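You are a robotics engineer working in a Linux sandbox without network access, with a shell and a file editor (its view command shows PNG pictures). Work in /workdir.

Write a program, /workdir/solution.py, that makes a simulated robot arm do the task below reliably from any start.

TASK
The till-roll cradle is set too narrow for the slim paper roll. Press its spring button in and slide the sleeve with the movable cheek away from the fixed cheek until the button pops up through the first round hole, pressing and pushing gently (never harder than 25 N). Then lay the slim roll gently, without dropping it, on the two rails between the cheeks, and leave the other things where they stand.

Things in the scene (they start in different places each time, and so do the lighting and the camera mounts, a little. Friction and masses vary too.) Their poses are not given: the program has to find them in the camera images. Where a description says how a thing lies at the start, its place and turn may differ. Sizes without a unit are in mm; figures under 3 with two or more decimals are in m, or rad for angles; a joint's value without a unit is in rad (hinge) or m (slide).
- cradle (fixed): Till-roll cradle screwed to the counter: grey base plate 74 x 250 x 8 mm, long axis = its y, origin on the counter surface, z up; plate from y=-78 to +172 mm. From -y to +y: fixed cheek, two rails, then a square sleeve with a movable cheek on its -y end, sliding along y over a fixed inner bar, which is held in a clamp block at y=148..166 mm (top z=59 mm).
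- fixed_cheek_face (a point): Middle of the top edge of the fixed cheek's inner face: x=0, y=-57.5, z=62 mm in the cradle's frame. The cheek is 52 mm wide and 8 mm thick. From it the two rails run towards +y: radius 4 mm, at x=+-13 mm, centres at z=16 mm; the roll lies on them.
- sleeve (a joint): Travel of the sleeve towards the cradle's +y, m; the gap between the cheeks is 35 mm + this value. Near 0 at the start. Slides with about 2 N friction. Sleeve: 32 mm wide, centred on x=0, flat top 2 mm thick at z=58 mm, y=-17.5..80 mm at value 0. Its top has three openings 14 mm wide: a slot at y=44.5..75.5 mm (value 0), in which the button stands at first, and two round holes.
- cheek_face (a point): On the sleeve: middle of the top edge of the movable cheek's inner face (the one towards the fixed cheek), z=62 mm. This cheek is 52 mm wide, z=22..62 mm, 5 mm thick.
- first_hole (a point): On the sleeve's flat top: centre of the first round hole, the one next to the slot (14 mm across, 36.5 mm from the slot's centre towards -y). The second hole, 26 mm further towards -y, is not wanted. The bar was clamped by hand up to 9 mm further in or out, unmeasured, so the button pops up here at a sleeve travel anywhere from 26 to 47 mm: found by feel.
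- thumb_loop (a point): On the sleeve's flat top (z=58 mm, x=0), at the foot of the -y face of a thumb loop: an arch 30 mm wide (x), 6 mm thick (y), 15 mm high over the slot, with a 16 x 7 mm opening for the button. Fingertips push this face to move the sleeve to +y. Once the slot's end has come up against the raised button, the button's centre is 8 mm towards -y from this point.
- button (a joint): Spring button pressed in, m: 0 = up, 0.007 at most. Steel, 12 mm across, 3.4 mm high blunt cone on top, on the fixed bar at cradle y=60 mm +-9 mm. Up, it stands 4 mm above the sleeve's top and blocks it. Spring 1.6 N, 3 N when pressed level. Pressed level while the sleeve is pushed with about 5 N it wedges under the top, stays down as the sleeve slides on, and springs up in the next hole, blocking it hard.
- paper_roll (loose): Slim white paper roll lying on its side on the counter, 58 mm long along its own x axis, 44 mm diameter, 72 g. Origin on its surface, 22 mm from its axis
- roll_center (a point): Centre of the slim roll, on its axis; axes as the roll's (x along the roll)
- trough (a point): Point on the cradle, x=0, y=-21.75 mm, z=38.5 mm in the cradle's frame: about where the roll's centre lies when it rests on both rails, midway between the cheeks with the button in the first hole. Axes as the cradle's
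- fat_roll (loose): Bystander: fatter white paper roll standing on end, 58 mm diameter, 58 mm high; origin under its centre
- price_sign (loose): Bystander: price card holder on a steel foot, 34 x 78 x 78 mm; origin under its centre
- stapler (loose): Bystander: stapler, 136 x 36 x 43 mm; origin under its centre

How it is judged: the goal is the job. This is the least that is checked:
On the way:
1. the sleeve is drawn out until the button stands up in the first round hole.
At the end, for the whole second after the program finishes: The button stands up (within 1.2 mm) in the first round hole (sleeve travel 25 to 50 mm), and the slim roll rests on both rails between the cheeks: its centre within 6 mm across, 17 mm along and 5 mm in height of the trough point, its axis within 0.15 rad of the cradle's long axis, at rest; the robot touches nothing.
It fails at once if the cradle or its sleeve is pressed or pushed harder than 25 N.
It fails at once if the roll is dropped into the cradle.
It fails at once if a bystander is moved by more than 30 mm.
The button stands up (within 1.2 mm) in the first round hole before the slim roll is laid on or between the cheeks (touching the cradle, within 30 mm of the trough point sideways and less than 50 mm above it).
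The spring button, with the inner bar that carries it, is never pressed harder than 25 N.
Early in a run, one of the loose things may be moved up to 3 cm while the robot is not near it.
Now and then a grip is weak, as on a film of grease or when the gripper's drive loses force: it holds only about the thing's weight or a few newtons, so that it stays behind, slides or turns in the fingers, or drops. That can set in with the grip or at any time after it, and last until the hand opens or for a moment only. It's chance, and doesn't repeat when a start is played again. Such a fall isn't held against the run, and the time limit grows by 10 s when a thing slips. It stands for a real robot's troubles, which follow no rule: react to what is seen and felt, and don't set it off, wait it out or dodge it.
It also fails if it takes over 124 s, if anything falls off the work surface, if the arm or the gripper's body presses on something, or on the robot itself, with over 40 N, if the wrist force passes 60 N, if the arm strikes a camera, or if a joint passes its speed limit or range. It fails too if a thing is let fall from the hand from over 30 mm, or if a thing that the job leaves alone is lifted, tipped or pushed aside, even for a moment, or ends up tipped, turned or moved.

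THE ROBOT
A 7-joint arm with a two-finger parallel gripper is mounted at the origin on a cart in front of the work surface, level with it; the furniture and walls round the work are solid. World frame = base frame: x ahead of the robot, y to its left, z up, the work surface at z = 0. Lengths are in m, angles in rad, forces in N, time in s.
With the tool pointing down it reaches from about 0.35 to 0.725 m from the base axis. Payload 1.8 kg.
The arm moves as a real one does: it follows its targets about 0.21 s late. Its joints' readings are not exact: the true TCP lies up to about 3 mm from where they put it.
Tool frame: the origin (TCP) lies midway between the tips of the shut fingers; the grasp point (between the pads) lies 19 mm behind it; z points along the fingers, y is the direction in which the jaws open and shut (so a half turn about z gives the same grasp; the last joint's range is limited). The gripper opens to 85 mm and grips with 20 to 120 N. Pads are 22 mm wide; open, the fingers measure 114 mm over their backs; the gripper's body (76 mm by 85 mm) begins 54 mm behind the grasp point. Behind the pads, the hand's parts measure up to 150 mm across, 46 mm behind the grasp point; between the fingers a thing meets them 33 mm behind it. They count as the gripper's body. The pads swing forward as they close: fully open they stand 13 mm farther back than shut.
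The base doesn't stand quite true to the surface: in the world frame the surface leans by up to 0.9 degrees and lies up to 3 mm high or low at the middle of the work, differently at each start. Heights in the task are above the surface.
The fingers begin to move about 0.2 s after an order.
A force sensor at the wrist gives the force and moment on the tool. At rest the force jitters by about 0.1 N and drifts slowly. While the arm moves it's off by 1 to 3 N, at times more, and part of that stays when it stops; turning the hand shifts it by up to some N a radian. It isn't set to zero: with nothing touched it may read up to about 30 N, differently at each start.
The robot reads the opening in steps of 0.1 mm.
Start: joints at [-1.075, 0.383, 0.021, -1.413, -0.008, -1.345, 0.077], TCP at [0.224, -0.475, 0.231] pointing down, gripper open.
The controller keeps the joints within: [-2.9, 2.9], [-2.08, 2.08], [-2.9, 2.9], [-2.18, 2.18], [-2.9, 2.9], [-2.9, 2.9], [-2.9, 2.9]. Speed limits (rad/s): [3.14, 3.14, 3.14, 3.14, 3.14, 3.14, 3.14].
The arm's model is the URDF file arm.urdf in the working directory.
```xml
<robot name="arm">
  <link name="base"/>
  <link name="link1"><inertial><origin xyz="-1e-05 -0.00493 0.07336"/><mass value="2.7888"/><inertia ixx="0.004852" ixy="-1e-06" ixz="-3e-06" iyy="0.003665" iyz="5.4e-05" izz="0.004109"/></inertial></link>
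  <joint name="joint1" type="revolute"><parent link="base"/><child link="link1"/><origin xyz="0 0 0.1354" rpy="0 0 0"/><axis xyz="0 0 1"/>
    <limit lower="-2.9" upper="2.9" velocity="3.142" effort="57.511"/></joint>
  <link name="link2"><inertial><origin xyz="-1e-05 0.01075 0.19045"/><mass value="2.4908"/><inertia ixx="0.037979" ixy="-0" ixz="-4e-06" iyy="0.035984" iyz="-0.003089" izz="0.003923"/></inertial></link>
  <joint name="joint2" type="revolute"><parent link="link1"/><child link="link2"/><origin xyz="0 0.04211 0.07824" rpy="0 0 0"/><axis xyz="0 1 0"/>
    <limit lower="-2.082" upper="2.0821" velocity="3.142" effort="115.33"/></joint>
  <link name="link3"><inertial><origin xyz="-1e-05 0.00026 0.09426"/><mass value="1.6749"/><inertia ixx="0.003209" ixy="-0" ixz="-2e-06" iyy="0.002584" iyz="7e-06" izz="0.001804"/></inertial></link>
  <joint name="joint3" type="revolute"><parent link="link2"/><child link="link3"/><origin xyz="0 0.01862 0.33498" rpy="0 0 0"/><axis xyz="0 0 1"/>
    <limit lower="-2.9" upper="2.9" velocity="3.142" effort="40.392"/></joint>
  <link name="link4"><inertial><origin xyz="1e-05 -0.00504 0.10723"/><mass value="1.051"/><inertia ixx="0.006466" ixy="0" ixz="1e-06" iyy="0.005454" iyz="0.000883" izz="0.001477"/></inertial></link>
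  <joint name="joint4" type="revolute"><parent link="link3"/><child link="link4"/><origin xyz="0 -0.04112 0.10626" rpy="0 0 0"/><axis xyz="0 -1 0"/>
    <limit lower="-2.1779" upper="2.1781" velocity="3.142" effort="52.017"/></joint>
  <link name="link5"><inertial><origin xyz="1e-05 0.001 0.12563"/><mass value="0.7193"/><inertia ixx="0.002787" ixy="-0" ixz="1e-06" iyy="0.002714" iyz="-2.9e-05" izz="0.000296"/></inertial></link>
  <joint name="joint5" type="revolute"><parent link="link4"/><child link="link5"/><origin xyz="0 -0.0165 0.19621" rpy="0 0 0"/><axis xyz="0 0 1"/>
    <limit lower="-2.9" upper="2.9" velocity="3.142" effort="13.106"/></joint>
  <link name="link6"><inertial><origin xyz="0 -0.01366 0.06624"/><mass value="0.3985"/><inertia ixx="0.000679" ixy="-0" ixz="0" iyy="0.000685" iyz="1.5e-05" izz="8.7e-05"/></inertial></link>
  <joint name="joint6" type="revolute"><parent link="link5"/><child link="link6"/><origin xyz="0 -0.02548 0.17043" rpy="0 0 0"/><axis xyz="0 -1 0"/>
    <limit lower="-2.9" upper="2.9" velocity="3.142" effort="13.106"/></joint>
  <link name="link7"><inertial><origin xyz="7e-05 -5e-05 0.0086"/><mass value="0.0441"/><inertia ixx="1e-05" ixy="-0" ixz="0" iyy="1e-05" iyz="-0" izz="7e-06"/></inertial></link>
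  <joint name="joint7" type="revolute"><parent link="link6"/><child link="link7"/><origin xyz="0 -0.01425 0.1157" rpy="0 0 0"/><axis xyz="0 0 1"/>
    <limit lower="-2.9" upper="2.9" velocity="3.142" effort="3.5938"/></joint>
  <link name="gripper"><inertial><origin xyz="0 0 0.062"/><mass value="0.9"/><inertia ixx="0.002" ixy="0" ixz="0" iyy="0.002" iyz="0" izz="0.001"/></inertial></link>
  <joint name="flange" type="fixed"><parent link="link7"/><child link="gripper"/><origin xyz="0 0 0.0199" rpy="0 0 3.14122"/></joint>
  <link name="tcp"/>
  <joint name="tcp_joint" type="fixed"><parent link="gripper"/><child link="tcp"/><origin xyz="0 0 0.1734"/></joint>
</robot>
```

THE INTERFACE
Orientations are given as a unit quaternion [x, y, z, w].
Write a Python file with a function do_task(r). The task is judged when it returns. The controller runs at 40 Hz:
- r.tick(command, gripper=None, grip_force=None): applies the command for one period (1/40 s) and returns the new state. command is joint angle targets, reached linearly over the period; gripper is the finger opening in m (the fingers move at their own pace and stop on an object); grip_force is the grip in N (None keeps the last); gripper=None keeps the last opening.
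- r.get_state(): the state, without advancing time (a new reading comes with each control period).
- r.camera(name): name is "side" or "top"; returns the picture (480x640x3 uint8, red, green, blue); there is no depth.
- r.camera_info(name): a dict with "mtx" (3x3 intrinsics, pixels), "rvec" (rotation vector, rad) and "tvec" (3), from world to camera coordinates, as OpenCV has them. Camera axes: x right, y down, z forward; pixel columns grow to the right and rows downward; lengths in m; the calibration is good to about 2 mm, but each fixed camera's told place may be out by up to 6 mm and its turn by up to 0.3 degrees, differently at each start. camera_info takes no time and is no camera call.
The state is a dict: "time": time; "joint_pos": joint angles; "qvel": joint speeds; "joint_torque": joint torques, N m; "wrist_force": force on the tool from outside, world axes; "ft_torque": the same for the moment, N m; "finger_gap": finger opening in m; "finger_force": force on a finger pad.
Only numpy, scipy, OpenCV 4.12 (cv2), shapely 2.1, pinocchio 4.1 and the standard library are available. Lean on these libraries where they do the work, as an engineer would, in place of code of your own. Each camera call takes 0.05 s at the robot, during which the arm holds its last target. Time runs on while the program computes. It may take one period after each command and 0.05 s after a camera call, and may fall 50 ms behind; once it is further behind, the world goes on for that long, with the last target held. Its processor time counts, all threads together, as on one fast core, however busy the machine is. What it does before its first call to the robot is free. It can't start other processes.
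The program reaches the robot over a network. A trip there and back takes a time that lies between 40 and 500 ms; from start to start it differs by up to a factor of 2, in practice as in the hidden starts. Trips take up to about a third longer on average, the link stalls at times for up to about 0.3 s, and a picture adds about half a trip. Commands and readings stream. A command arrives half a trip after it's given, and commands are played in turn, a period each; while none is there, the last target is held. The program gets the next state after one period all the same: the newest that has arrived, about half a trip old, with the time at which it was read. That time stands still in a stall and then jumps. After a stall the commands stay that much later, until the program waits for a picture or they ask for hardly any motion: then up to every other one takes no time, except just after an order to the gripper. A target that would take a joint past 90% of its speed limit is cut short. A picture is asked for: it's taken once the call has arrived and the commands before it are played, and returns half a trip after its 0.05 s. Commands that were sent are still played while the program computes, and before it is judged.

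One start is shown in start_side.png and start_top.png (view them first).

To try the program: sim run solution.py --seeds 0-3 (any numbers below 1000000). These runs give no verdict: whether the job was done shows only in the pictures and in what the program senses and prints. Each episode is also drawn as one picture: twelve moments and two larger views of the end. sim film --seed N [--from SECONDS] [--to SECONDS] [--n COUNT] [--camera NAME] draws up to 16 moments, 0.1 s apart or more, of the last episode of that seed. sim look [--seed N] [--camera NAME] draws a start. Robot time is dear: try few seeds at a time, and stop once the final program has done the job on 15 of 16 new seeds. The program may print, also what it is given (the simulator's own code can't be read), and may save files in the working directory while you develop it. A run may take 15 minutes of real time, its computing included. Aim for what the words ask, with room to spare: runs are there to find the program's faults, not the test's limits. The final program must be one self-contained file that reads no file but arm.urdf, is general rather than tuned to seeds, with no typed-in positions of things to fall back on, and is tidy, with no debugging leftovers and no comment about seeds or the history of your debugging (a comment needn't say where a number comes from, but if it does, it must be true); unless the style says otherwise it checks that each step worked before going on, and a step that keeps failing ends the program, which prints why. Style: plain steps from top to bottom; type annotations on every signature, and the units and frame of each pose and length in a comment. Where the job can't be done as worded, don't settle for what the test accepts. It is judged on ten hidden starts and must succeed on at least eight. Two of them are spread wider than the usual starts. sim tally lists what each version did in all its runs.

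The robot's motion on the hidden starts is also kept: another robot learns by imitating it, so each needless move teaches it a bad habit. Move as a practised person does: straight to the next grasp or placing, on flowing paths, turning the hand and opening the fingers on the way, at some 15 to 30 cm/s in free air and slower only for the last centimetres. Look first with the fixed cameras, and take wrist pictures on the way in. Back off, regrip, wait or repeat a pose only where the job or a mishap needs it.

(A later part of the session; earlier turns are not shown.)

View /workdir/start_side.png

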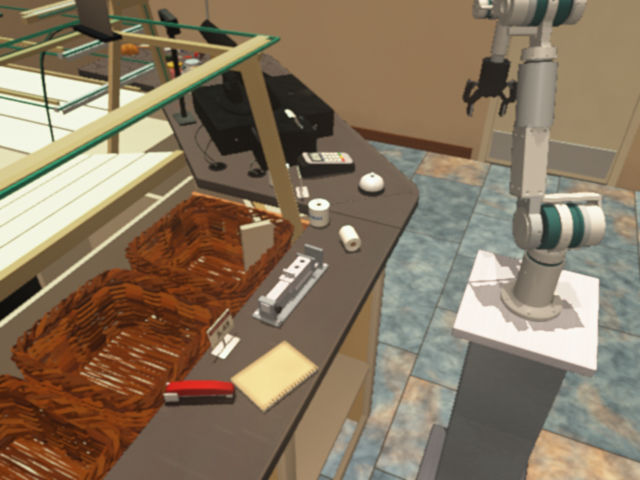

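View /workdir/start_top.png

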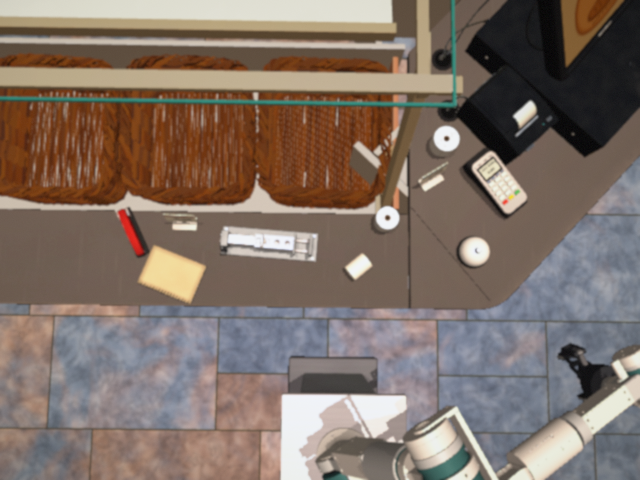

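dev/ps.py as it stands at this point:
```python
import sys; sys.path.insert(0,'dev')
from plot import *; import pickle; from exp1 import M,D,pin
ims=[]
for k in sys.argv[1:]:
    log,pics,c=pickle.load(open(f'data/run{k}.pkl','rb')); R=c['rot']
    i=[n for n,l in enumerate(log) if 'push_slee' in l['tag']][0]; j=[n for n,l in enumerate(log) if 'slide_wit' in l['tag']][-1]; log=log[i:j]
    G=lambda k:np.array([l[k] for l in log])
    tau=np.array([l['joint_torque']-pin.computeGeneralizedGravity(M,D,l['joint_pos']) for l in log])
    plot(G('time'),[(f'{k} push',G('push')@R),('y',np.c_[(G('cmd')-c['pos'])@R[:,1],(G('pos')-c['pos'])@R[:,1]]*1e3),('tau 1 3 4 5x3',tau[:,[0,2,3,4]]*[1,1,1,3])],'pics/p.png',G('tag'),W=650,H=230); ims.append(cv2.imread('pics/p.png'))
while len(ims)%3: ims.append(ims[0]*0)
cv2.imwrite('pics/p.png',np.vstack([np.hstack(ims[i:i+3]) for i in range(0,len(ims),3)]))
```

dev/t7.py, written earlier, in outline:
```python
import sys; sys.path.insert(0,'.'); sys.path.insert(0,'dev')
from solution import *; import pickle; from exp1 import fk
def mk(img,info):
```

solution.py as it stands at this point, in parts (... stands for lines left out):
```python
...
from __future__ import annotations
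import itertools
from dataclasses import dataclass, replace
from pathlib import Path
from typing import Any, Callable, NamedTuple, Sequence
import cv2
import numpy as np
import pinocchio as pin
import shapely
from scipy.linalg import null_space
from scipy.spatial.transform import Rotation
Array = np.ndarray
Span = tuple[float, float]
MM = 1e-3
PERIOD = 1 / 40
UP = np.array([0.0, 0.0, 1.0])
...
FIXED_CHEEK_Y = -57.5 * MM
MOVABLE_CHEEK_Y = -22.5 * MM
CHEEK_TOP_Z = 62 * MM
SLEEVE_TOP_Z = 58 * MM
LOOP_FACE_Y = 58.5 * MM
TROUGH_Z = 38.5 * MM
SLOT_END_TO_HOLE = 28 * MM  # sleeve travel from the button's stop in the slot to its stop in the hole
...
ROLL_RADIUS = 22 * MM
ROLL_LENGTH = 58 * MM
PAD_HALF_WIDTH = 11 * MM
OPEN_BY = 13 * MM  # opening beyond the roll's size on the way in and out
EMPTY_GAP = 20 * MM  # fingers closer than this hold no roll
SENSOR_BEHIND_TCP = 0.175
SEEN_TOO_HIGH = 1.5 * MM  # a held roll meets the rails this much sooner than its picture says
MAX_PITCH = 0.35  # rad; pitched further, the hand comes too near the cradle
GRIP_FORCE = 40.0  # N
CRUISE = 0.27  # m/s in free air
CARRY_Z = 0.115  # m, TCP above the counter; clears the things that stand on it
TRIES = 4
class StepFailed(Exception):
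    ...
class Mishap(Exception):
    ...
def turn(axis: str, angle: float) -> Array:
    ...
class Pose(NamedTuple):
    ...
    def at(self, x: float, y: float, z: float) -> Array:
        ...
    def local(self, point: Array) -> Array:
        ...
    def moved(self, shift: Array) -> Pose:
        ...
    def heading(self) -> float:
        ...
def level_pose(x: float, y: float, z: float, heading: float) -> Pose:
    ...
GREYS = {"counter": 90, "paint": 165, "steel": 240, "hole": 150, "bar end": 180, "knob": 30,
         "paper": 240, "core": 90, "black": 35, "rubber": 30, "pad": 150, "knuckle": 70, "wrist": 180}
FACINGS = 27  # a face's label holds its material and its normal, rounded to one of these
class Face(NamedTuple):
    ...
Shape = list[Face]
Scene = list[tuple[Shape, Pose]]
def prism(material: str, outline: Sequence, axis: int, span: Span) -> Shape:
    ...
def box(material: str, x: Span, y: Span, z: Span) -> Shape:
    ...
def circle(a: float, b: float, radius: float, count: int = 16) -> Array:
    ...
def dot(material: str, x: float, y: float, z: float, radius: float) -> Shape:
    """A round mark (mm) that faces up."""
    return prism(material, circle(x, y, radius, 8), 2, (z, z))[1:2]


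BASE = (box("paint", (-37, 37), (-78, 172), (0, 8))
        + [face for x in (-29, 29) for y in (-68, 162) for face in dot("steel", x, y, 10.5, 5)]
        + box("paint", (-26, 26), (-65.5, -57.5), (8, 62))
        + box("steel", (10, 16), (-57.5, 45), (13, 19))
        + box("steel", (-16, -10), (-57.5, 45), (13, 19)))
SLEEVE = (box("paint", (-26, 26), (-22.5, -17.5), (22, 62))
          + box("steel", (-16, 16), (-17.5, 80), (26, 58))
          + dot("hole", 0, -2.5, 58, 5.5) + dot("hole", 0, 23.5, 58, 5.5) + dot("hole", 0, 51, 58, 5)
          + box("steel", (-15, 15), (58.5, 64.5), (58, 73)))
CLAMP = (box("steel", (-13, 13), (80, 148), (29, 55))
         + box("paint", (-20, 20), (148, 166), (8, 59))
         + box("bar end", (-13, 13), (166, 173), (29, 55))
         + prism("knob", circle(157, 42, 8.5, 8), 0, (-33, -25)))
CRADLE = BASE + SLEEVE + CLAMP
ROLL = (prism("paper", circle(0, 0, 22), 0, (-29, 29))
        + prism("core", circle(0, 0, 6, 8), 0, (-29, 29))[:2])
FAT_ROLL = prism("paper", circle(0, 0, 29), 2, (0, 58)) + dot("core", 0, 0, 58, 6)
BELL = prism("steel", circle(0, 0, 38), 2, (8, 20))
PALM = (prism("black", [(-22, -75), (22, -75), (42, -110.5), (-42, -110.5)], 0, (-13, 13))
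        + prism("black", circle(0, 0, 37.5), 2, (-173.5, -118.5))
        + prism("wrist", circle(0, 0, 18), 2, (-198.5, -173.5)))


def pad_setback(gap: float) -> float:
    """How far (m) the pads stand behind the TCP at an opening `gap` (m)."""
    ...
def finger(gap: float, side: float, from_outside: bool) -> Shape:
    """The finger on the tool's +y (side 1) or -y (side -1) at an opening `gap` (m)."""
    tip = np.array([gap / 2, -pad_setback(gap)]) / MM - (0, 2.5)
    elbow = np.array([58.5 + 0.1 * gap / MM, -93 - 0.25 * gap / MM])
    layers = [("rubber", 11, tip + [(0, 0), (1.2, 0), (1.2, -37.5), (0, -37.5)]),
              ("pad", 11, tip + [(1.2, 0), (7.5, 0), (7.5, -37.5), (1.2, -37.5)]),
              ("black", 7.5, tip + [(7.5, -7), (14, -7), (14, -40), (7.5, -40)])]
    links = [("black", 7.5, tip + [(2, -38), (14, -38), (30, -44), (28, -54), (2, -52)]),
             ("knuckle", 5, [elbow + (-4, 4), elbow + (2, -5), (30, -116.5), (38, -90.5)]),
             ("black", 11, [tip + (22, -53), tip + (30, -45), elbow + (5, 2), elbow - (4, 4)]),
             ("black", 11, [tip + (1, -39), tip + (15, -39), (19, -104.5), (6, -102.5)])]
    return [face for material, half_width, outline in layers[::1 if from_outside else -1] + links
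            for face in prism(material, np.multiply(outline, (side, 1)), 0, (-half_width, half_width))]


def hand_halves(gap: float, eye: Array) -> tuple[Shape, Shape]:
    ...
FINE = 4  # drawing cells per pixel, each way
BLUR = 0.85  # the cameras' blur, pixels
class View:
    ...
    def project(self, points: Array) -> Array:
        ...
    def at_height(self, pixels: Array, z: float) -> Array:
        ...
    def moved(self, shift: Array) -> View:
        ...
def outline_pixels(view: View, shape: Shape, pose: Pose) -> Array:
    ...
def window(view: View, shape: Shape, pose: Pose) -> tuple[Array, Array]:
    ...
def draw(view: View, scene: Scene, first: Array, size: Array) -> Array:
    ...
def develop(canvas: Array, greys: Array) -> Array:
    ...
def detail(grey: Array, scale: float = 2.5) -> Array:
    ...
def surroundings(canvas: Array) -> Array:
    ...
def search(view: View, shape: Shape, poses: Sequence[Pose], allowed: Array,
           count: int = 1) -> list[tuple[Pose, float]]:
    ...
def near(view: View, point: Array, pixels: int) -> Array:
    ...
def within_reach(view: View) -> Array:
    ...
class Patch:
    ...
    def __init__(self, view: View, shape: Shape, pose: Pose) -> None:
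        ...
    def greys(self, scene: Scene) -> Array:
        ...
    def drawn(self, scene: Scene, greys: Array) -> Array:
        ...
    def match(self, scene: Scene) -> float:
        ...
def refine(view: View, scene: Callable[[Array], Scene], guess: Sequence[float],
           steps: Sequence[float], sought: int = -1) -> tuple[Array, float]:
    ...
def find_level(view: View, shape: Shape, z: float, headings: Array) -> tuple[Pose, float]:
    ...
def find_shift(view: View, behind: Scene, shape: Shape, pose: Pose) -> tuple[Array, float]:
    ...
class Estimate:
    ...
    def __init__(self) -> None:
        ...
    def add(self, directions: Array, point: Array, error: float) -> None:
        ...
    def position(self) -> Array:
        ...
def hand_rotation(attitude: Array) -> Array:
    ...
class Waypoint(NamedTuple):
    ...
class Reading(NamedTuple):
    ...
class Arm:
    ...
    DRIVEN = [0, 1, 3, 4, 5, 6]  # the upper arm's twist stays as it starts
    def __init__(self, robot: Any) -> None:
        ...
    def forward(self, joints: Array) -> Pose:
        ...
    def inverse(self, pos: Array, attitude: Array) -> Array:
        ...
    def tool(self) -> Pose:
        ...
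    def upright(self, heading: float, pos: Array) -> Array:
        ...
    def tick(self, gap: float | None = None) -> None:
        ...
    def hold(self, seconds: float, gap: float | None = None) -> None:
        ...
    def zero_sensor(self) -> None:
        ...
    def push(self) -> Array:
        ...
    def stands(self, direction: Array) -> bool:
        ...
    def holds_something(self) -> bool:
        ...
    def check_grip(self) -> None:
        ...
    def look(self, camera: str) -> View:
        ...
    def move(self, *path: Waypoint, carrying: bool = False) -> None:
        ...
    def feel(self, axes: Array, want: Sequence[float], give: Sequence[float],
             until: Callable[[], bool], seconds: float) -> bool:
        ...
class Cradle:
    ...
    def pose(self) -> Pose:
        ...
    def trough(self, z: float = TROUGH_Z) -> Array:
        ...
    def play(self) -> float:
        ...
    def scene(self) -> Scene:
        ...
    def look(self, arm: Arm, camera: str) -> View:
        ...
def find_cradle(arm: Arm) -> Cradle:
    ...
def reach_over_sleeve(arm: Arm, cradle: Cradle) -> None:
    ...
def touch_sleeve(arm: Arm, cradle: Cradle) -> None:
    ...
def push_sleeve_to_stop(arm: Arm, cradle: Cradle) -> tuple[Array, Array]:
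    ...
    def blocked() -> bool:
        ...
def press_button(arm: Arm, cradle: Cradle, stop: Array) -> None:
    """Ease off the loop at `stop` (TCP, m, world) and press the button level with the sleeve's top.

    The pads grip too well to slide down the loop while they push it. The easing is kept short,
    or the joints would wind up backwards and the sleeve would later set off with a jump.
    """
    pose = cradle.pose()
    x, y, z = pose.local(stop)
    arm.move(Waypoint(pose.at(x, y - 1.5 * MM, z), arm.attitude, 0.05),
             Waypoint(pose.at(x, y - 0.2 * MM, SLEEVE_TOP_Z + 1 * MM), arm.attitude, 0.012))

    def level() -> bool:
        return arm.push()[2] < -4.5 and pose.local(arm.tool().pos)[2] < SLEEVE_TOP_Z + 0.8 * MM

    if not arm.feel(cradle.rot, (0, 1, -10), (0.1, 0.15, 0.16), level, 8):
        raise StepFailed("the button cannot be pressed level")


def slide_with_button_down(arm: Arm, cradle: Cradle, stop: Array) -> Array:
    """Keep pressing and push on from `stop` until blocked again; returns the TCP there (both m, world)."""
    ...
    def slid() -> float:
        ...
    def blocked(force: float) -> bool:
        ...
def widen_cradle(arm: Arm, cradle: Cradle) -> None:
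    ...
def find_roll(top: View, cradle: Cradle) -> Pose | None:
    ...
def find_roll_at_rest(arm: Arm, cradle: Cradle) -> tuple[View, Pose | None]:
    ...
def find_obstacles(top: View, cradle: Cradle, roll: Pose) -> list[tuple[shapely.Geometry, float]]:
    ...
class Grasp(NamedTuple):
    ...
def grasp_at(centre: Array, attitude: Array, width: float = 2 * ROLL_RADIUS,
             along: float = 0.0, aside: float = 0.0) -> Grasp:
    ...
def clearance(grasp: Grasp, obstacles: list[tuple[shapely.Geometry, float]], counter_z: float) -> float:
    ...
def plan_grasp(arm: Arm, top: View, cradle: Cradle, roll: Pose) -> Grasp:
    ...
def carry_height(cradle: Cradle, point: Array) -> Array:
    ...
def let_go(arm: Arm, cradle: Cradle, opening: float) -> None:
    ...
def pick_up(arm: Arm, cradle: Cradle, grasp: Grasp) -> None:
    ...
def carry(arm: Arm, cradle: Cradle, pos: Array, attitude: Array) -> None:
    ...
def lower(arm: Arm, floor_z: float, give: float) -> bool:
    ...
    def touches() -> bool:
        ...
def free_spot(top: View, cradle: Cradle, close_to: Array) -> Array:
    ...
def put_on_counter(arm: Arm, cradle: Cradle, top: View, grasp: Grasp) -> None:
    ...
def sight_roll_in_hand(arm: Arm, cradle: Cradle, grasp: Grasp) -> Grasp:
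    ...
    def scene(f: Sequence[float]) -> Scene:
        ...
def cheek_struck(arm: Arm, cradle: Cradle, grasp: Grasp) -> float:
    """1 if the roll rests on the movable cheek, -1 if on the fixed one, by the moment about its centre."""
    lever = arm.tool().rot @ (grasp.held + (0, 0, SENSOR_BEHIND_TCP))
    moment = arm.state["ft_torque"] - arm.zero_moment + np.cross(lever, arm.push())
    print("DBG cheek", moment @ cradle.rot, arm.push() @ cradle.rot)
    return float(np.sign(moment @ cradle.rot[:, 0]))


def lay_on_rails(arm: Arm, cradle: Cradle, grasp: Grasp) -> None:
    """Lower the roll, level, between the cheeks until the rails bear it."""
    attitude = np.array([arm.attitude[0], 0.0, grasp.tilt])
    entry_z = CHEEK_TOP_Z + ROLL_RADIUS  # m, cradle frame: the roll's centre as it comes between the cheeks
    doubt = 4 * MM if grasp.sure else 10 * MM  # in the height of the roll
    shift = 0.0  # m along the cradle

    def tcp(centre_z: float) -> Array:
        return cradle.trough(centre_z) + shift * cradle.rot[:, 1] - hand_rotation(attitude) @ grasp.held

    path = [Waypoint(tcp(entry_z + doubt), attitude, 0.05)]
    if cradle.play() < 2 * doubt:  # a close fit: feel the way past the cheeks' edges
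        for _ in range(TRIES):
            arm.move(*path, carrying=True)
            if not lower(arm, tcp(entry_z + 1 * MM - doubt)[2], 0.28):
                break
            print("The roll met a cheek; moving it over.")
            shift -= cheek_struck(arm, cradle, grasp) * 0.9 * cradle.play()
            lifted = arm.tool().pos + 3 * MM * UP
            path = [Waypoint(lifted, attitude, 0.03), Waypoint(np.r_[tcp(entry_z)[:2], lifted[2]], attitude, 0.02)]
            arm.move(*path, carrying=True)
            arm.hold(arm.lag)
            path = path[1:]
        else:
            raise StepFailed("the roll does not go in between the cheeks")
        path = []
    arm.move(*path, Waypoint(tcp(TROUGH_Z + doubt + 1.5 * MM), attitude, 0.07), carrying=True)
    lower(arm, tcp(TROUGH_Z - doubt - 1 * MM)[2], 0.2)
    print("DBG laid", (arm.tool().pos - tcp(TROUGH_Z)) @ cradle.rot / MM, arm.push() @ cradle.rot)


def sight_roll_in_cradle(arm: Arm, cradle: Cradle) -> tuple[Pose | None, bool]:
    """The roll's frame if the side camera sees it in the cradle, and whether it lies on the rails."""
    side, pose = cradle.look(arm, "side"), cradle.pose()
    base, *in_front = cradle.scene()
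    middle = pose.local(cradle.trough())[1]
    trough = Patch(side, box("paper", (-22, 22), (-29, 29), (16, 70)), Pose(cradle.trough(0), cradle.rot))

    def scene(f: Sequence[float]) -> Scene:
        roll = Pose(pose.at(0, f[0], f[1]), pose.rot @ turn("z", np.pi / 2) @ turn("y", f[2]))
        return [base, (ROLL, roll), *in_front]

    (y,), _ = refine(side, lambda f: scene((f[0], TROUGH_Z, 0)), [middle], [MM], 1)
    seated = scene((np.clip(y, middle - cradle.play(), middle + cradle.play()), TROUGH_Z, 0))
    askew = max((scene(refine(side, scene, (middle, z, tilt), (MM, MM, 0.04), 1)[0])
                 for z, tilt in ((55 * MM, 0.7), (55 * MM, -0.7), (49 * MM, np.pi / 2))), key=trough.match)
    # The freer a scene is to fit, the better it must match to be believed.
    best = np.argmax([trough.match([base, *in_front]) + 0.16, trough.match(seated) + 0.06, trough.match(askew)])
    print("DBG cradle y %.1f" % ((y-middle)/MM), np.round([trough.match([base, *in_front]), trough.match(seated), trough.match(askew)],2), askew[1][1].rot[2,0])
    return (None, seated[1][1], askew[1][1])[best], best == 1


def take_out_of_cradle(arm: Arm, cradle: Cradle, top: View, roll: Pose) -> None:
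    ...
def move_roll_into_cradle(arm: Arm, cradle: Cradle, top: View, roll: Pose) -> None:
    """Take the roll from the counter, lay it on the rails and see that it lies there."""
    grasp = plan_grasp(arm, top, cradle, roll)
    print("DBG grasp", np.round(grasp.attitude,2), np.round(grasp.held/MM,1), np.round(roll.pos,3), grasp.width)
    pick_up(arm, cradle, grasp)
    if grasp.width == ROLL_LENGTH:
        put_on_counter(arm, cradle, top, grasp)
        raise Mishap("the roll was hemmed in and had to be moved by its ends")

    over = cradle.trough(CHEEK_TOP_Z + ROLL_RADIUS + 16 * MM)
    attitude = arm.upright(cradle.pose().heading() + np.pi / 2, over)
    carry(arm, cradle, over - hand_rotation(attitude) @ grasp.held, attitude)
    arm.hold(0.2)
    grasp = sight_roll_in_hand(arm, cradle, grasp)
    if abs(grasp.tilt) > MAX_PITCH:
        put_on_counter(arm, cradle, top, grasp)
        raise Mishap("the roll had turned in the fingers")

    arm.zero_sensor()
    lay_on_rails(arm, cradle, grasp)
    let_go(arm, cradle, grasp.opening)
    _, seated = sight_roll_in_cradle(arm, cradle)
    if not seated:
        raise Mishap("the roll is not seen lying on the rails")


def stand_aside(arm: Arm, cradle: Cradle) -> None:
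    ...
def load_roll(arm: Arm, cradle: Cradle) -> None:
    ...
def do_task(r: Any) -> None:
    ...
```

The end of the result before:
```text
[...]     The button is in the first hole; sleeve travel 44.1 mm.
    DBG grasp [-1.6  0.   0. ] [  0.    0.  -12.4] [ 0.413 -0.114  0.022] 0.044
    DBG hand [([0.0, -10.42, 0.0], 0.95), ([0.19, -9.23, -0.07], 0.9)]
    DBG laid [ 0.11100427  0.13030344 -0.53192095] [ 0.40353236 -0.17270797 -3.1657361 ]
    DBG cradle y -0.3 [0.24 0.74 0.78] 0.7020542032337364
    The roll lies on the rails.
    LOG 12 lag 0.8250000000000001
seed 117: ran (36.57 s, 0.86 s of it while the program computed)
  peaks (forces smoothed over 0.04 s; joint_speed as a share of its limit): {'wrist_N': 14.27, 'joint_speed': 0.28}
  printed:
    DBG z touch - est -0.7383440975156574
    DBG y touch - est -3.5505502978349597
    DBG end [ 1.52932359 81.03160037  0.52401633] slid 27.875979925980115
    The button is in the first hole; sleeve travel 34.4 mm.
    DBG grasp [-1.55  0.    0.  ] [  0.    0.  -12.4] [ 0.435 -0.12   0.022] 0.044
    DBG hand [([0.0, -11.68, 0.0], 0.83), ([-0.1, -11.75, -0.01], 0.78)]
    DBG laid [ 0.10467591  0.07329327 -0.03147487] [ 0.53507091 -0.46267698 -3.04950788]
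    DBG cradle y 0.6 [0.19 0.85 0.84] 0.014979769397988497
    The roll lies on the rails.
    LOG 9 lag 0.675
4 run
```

```bash
cd /workdir; python dev/ps.py 9 10 11 12; cat > dev/t8.py <<'E'
import sys; sys.path.insert(0,'.'); sys.path.insert(0,'dev')
from t7 import *
for k in sys.argv[1:]:
    log,pics,cr=load(k); pose=cr.pose(); o=f'{k} travel {cr.travel*1e3:.1f}'
    for n,im,info,st,tag in pics:
        if n!='side' or 'reach' in tag or 'in_cradle' in tag: continue
        side=mk(im,info).moved(pose.pos-cr.in_side); t0=cr.travel if 'sight' in tag else 0
        f,m=refine(side,lambda f:[(BASE,pose),(SLEEVE,pose.moved((t0+f[0])*cr.rot[:,1])),(CLAMP,pose)],[0],[MM],1); o+=f' | {tag[:12]} {f[0]*1e3:.1f} {m:.2f}'
    print(o, 'top err',(cr.in_top-pose.pos)*1e3)
E
python dev/t8.py 0 2 3 4 5 6 7 8 9 10 11 12
```

View /workdir/pics/p.png

```text
0 travel 42.1 | find_cradle/ -0.4 0.86 | look/sight_r -1.8 0.73 top err [4.98 4.13 1.  ]
2 travel 41.0 | find_cradle/ -1.0 0.85 | look/sight_r -1.3 0.79 top err [ 3.86 -2.57 -1.  ]
3 travel 31.2 | find_cradle/ -0.3 0.80 | look/sight_r -0.3 0.64 top err [ 5.52  2.7  -2.59]
4 travel 45.1 | find_cradle/ -0.3 0.83 | look/sight_r -0.1 0.75 top err [-4.38  2.16 -1.73]
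5 travel 32.8 | find_cradle/ -0.5 0.84 | look/sight_r -0.5 0.79 top err [ 1.19 -2.   -1.45]
6 travel 30.0 | find_cradle/ -0.8 0.86 | look/sight_r -0.6 0.58 top err [ 0.64 -3.35  2.66]
7 travel 42.2 | find_cradle/ -0.0 0.87 | look/sight_r -0.5 0.82 top err [-7.89  0.49  4.57]
8 travel 34.9 | find_cradle/ -0.8 0.76 | look/sight_r -1.1 0.76 top err [-0.69 -4.48 -1.9 ]
9 travel 34.4 | find_cradle/ -0.1 0.82 | look/sight_r 0.1 0.66 top err [-3.37  5.7  -0.18]
10 travel 41.1 | find_cradle/ 0.4 0.87 | look/sight_r -0.5 0.72 top err [0.18 3.12 1.8 ]
11 travel 43.6 | find_cradle/ -0.8 0.83 | look/sight_r 0.7 0.69 top err [-4.31  9.92  1.37]
12 travel 44.1 | find_cradle/ -0.6 0.81 | look/sight_r -0.7 0.64 top err [ 3.61  2.47 -0.26]
```

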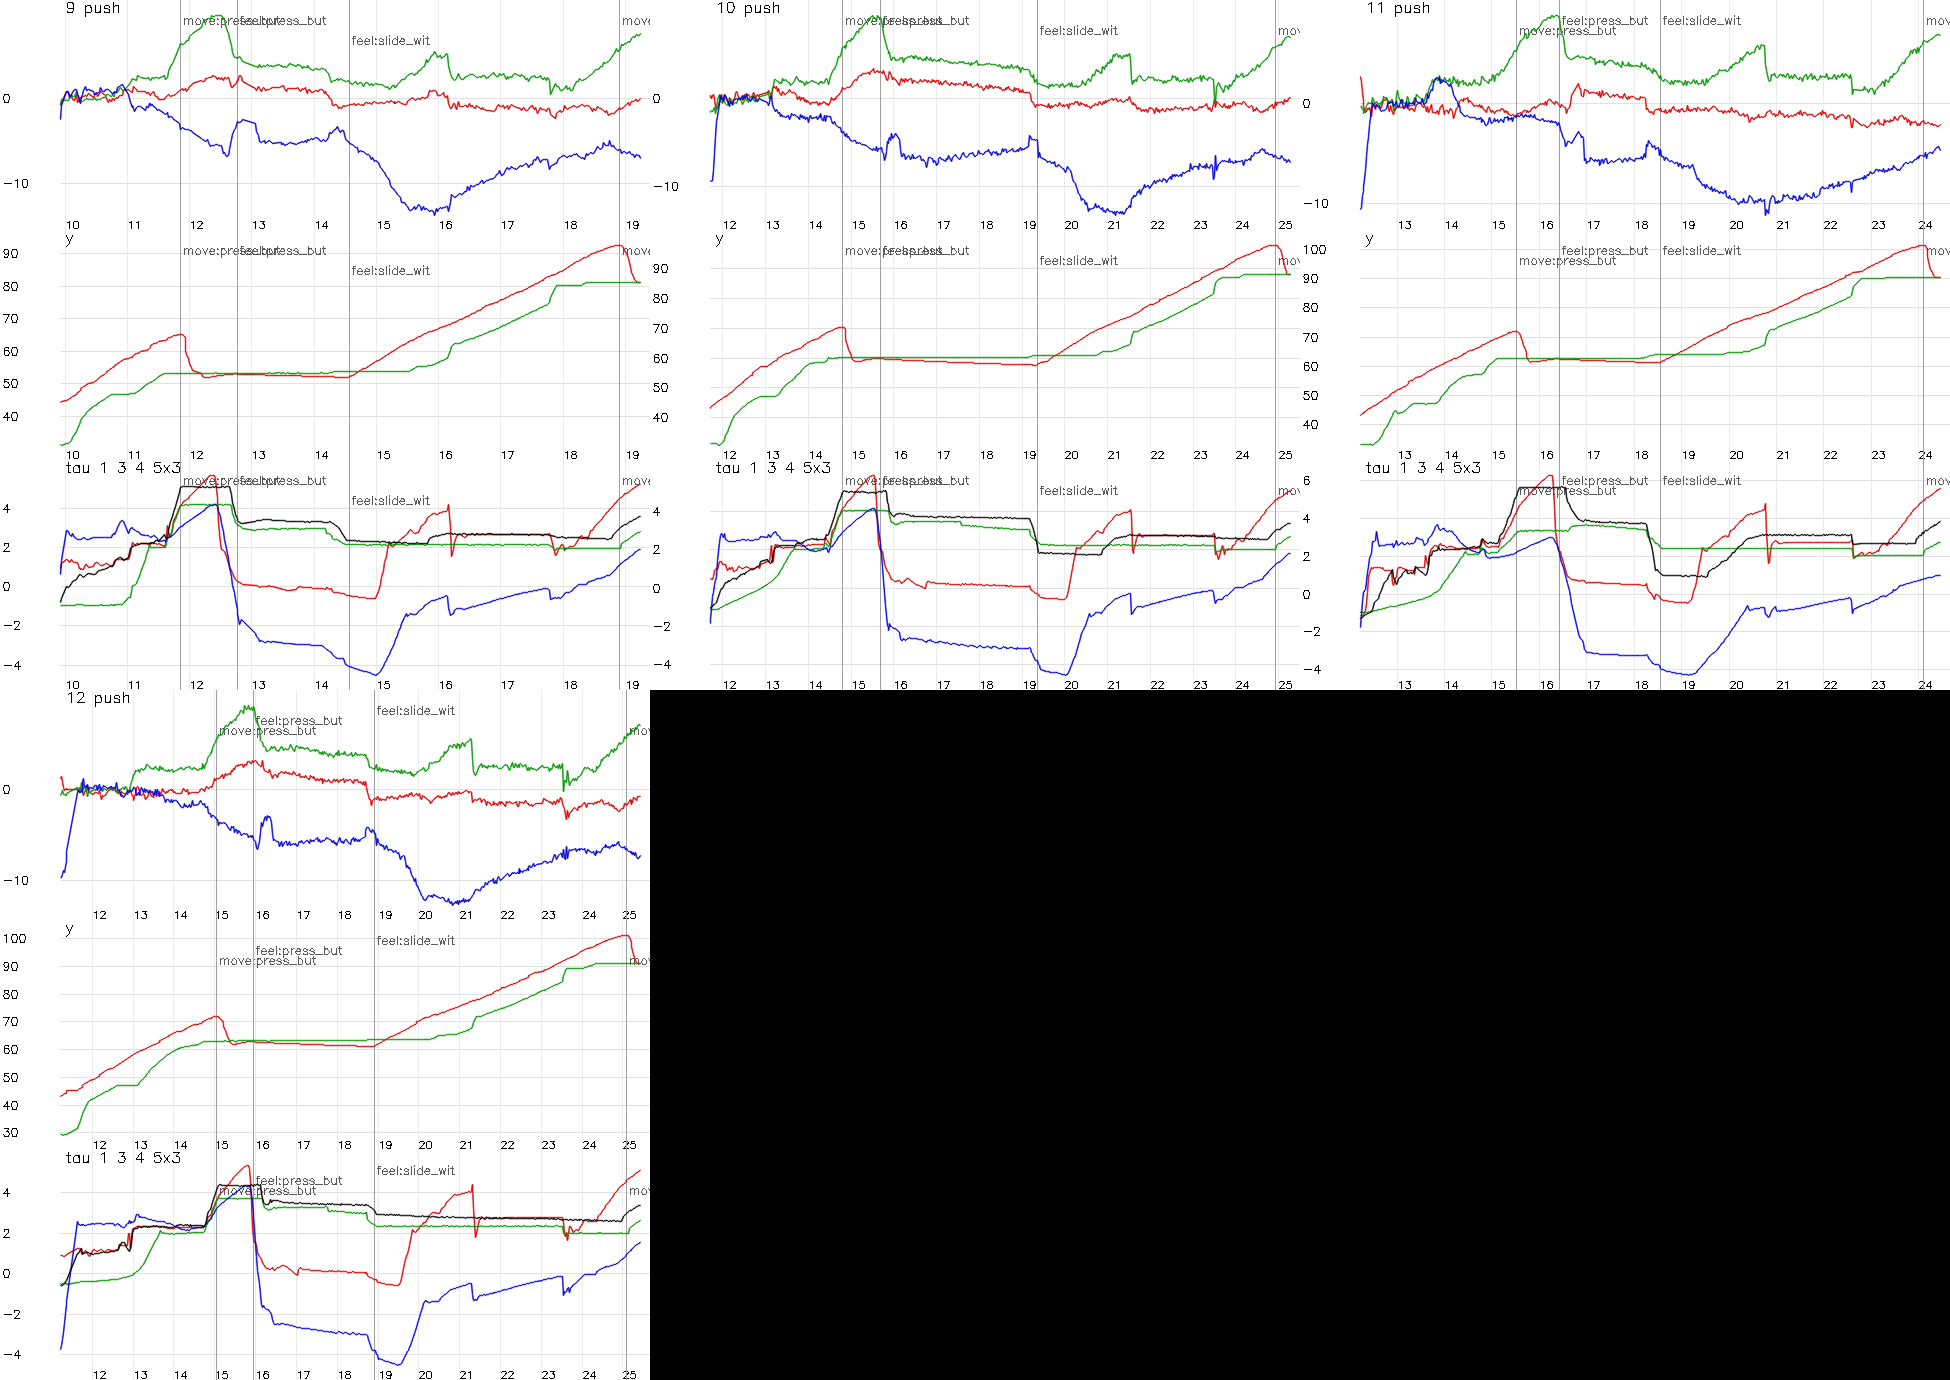

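```bash
cd /workdir; python - <<'E'
s=open('solution.py').read()
s=s.replace("y - 0.2 * MM, SLEEVE_TOP_Z + 1 * MM), arm.attitude, 0.012","y - 0.7 * MM, SLEEVE_TOP_Z - 0.5 * MM), arm.attitude, 0.012")
s=s.replace("(0, 1, -10), (0.1, 0.15, 0.16)","(0, 1, -10), (0.1, 0.2, 0.16)")
s=s.replace("/ MM - (0, 2.5)\n","/ MM - (0, 3.5)\n").replace("-93 - 0.25","-94 - 0.25").replace("(30, -116.5), (38, -90.5)","(30, -117.5), (38, -91.5)").replace("(19, -104.5), (6, -102.5)","(19, -105.5), (6, -103.5)")
s=s.replace("[(-22, -75), (22, -75), (42, -110.5), (-42, -110.5)]","[(-22, -76), (22, -76), (42, -111.5), (-42, -111.5)]").replace("(-173.5, -118.5)","(-174.5, -119.5)").replace("(-198.5, -173.5)","(-199.5, -174.5)")
s=s.replace('''def lay_on_rails(arm: Arm, cradle: Cradle, grasp: Grasp) -> None:
    """Lower the roll, level, between the cheeks until the rails bear it."""''','''def lay_on_rails(arm: Arm, cradle: Cradle, grasp: Grasp) -> bool:
    """Lower the roll, level, between the cheeks onto the rails; True if they were felt at the right height."""''')
s=s.replace('''    lower(arm, tcp(TROUGH_Z - doubt - 1 * MM)[2], 0.2)
''','''    touched = lower(arm, tcp(TROUGH_Z - doubt - 1 * MM)[2], 0.2)
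''').replace('''arm.push() @ cradle.rot)


def sight_roll_in_cradle(arm: Arm, cradle: Cradle) ->''','''arm.push() @ cradle.rot)
    return touched and abs(arm.tool().pos[2] - tcp(TROUGH_Z)[2]) < 4 * MM


def sight_roll_in_cradle(arm: Arm, cradle: Cradle, rails_felt: bool = False) ->''')
s=s.replace('''    best = np.argmax([trough.match([base, *in_front]) + 0.16, trough.match(seated) + 0.06, trough.match(askew)])
''','''    best = np.argmax([trough.match([base, *in_front]) + 0.1,
                      trough.match(seated),
                      trough.match(askew) - (0.2 if rails_felt else 0.08)])
''')
s=s.replace('''    lay_on_rails(arm, cradle, grasp)
    let_go(arm, cradle, grasp.opening)
    _, seated = sight_roll_in_cradle(arm, cradle)
''','''    rails_felt = lay_on_rails(arm, cradle, grasp)
    let_go(arm, cradle, grasp.opening)
    _, seated = sight_roll_in_cradle(arm, cradle, rails_felt)
''')
open('solution.py','w').write(s)
E
cat > dev/h_off.tmpl <<'E'
_tr=Cradle.trough
def _trough(self,z=TROUGH_Z):
    import sys
    return _tr(self,z)+(OFF*MM*self.rot[:,1] if sys._getframe(1).f_code.co_name=='tcp' else 0)
Cradle.trough=_trough
E
cat > dev/h_drop.tmpl <<'E'
def HOOK(arm,names,g,f,keep):
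    if 'n' not in keep and (COND): keep['n']=0; print('FORCED DROP at',arm.state['time'],keep['c'].pose().local(arm.pos))
    if 'n' in keep:
        keep['n']+=1
        if keep['n']==1: return 0.05,40.
        if keep['n']==10: return 0.0,40.
    return g,f
E
for o in 5.5 -5.5; do (echo "OFF=$o"; cat dev/h_off.tmpl) > dev/h.py; python dev/wrap.py dev/h.py; sim run dev/run.py --seeds 3 | grep -v "drawn\|touch\|DBG end"; done
```

```text
seed 3: ran (42.13 s, 0.84 s of it while the program computed)
  peaks (forces smoothed over 0.04 s; joint_speed as a share of its limit): {'wrist_N': 12.08, 'joint_speed': 0.54}
  printed:
    The button is in the first hole; sleeve travel 30.0 mm.
    DBG grasp [-0.59  0.    0.  ] [  0.    0.  -12.4] [ 0.475 -0.157  0.019] 0.044
    DBG hand [([0.0, -11.63, 0.0], 0.81), ([0.87, -11.08, -0.0], 0.76)]
    The roll met a cheek; moving it over.
    DBG cheek [ 0.11902307 -0.01181957  0.00767998] [ 0.31009542 -0.18686069 -3.25598486]
    The roll met a cheek; moving it over.
    DBG cheek [ 0.25063783 -0.0596432  -0.01666276] [-0.93038593 -1.69360894 -6.5208235 ]
    The roll met a cheek; moving it over.
    DBG cheek [ 0.25940188 -0.05869697 -0.01240957] [-0.07246653 -2.1399218  -6.46546409]
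    DBG laid [-0.05818418 -0.06123565  0.53959661] [ 0.32112196  0.31960049 -3.20661395]
    DBG cradle y -2.5 [0.13 0.55 0.55] -0.07114176808930811
    The roll lies on the rails.
    LOG 13 lag 0.625
1 run
seed 3: ran (36.53 s, 0.87 s of it while the program computed)
  peaks (forces smoothed over 0.04 s; joint_speed as a share of its limit): {'wrist_N': 12.11, 'joint_speed': 0.55}
  printed:
    The button is in the first hole; sleeve travel 30.1 mm.
    DBG grasp [-0.59  0.    0.  ] [  0.    0.  -12.4] [ 0.475 -0.157  0.019] 0.044
    DBG hand [([0.0, -11.45, 0.0], 0.83), ([0.52, -11.34, 0.01], 0.78)]
    DBG laid [-0.01173277  0.39733682  0.26625845] [ 0.38524161 -1.2064039  -3.39854363]
    DBG cradle y -3.5 [0.11 0.56 0.56] -0.07131806029272851
    The roll lies on the rails.
    LOG 14 lag 0.625
1 run
```

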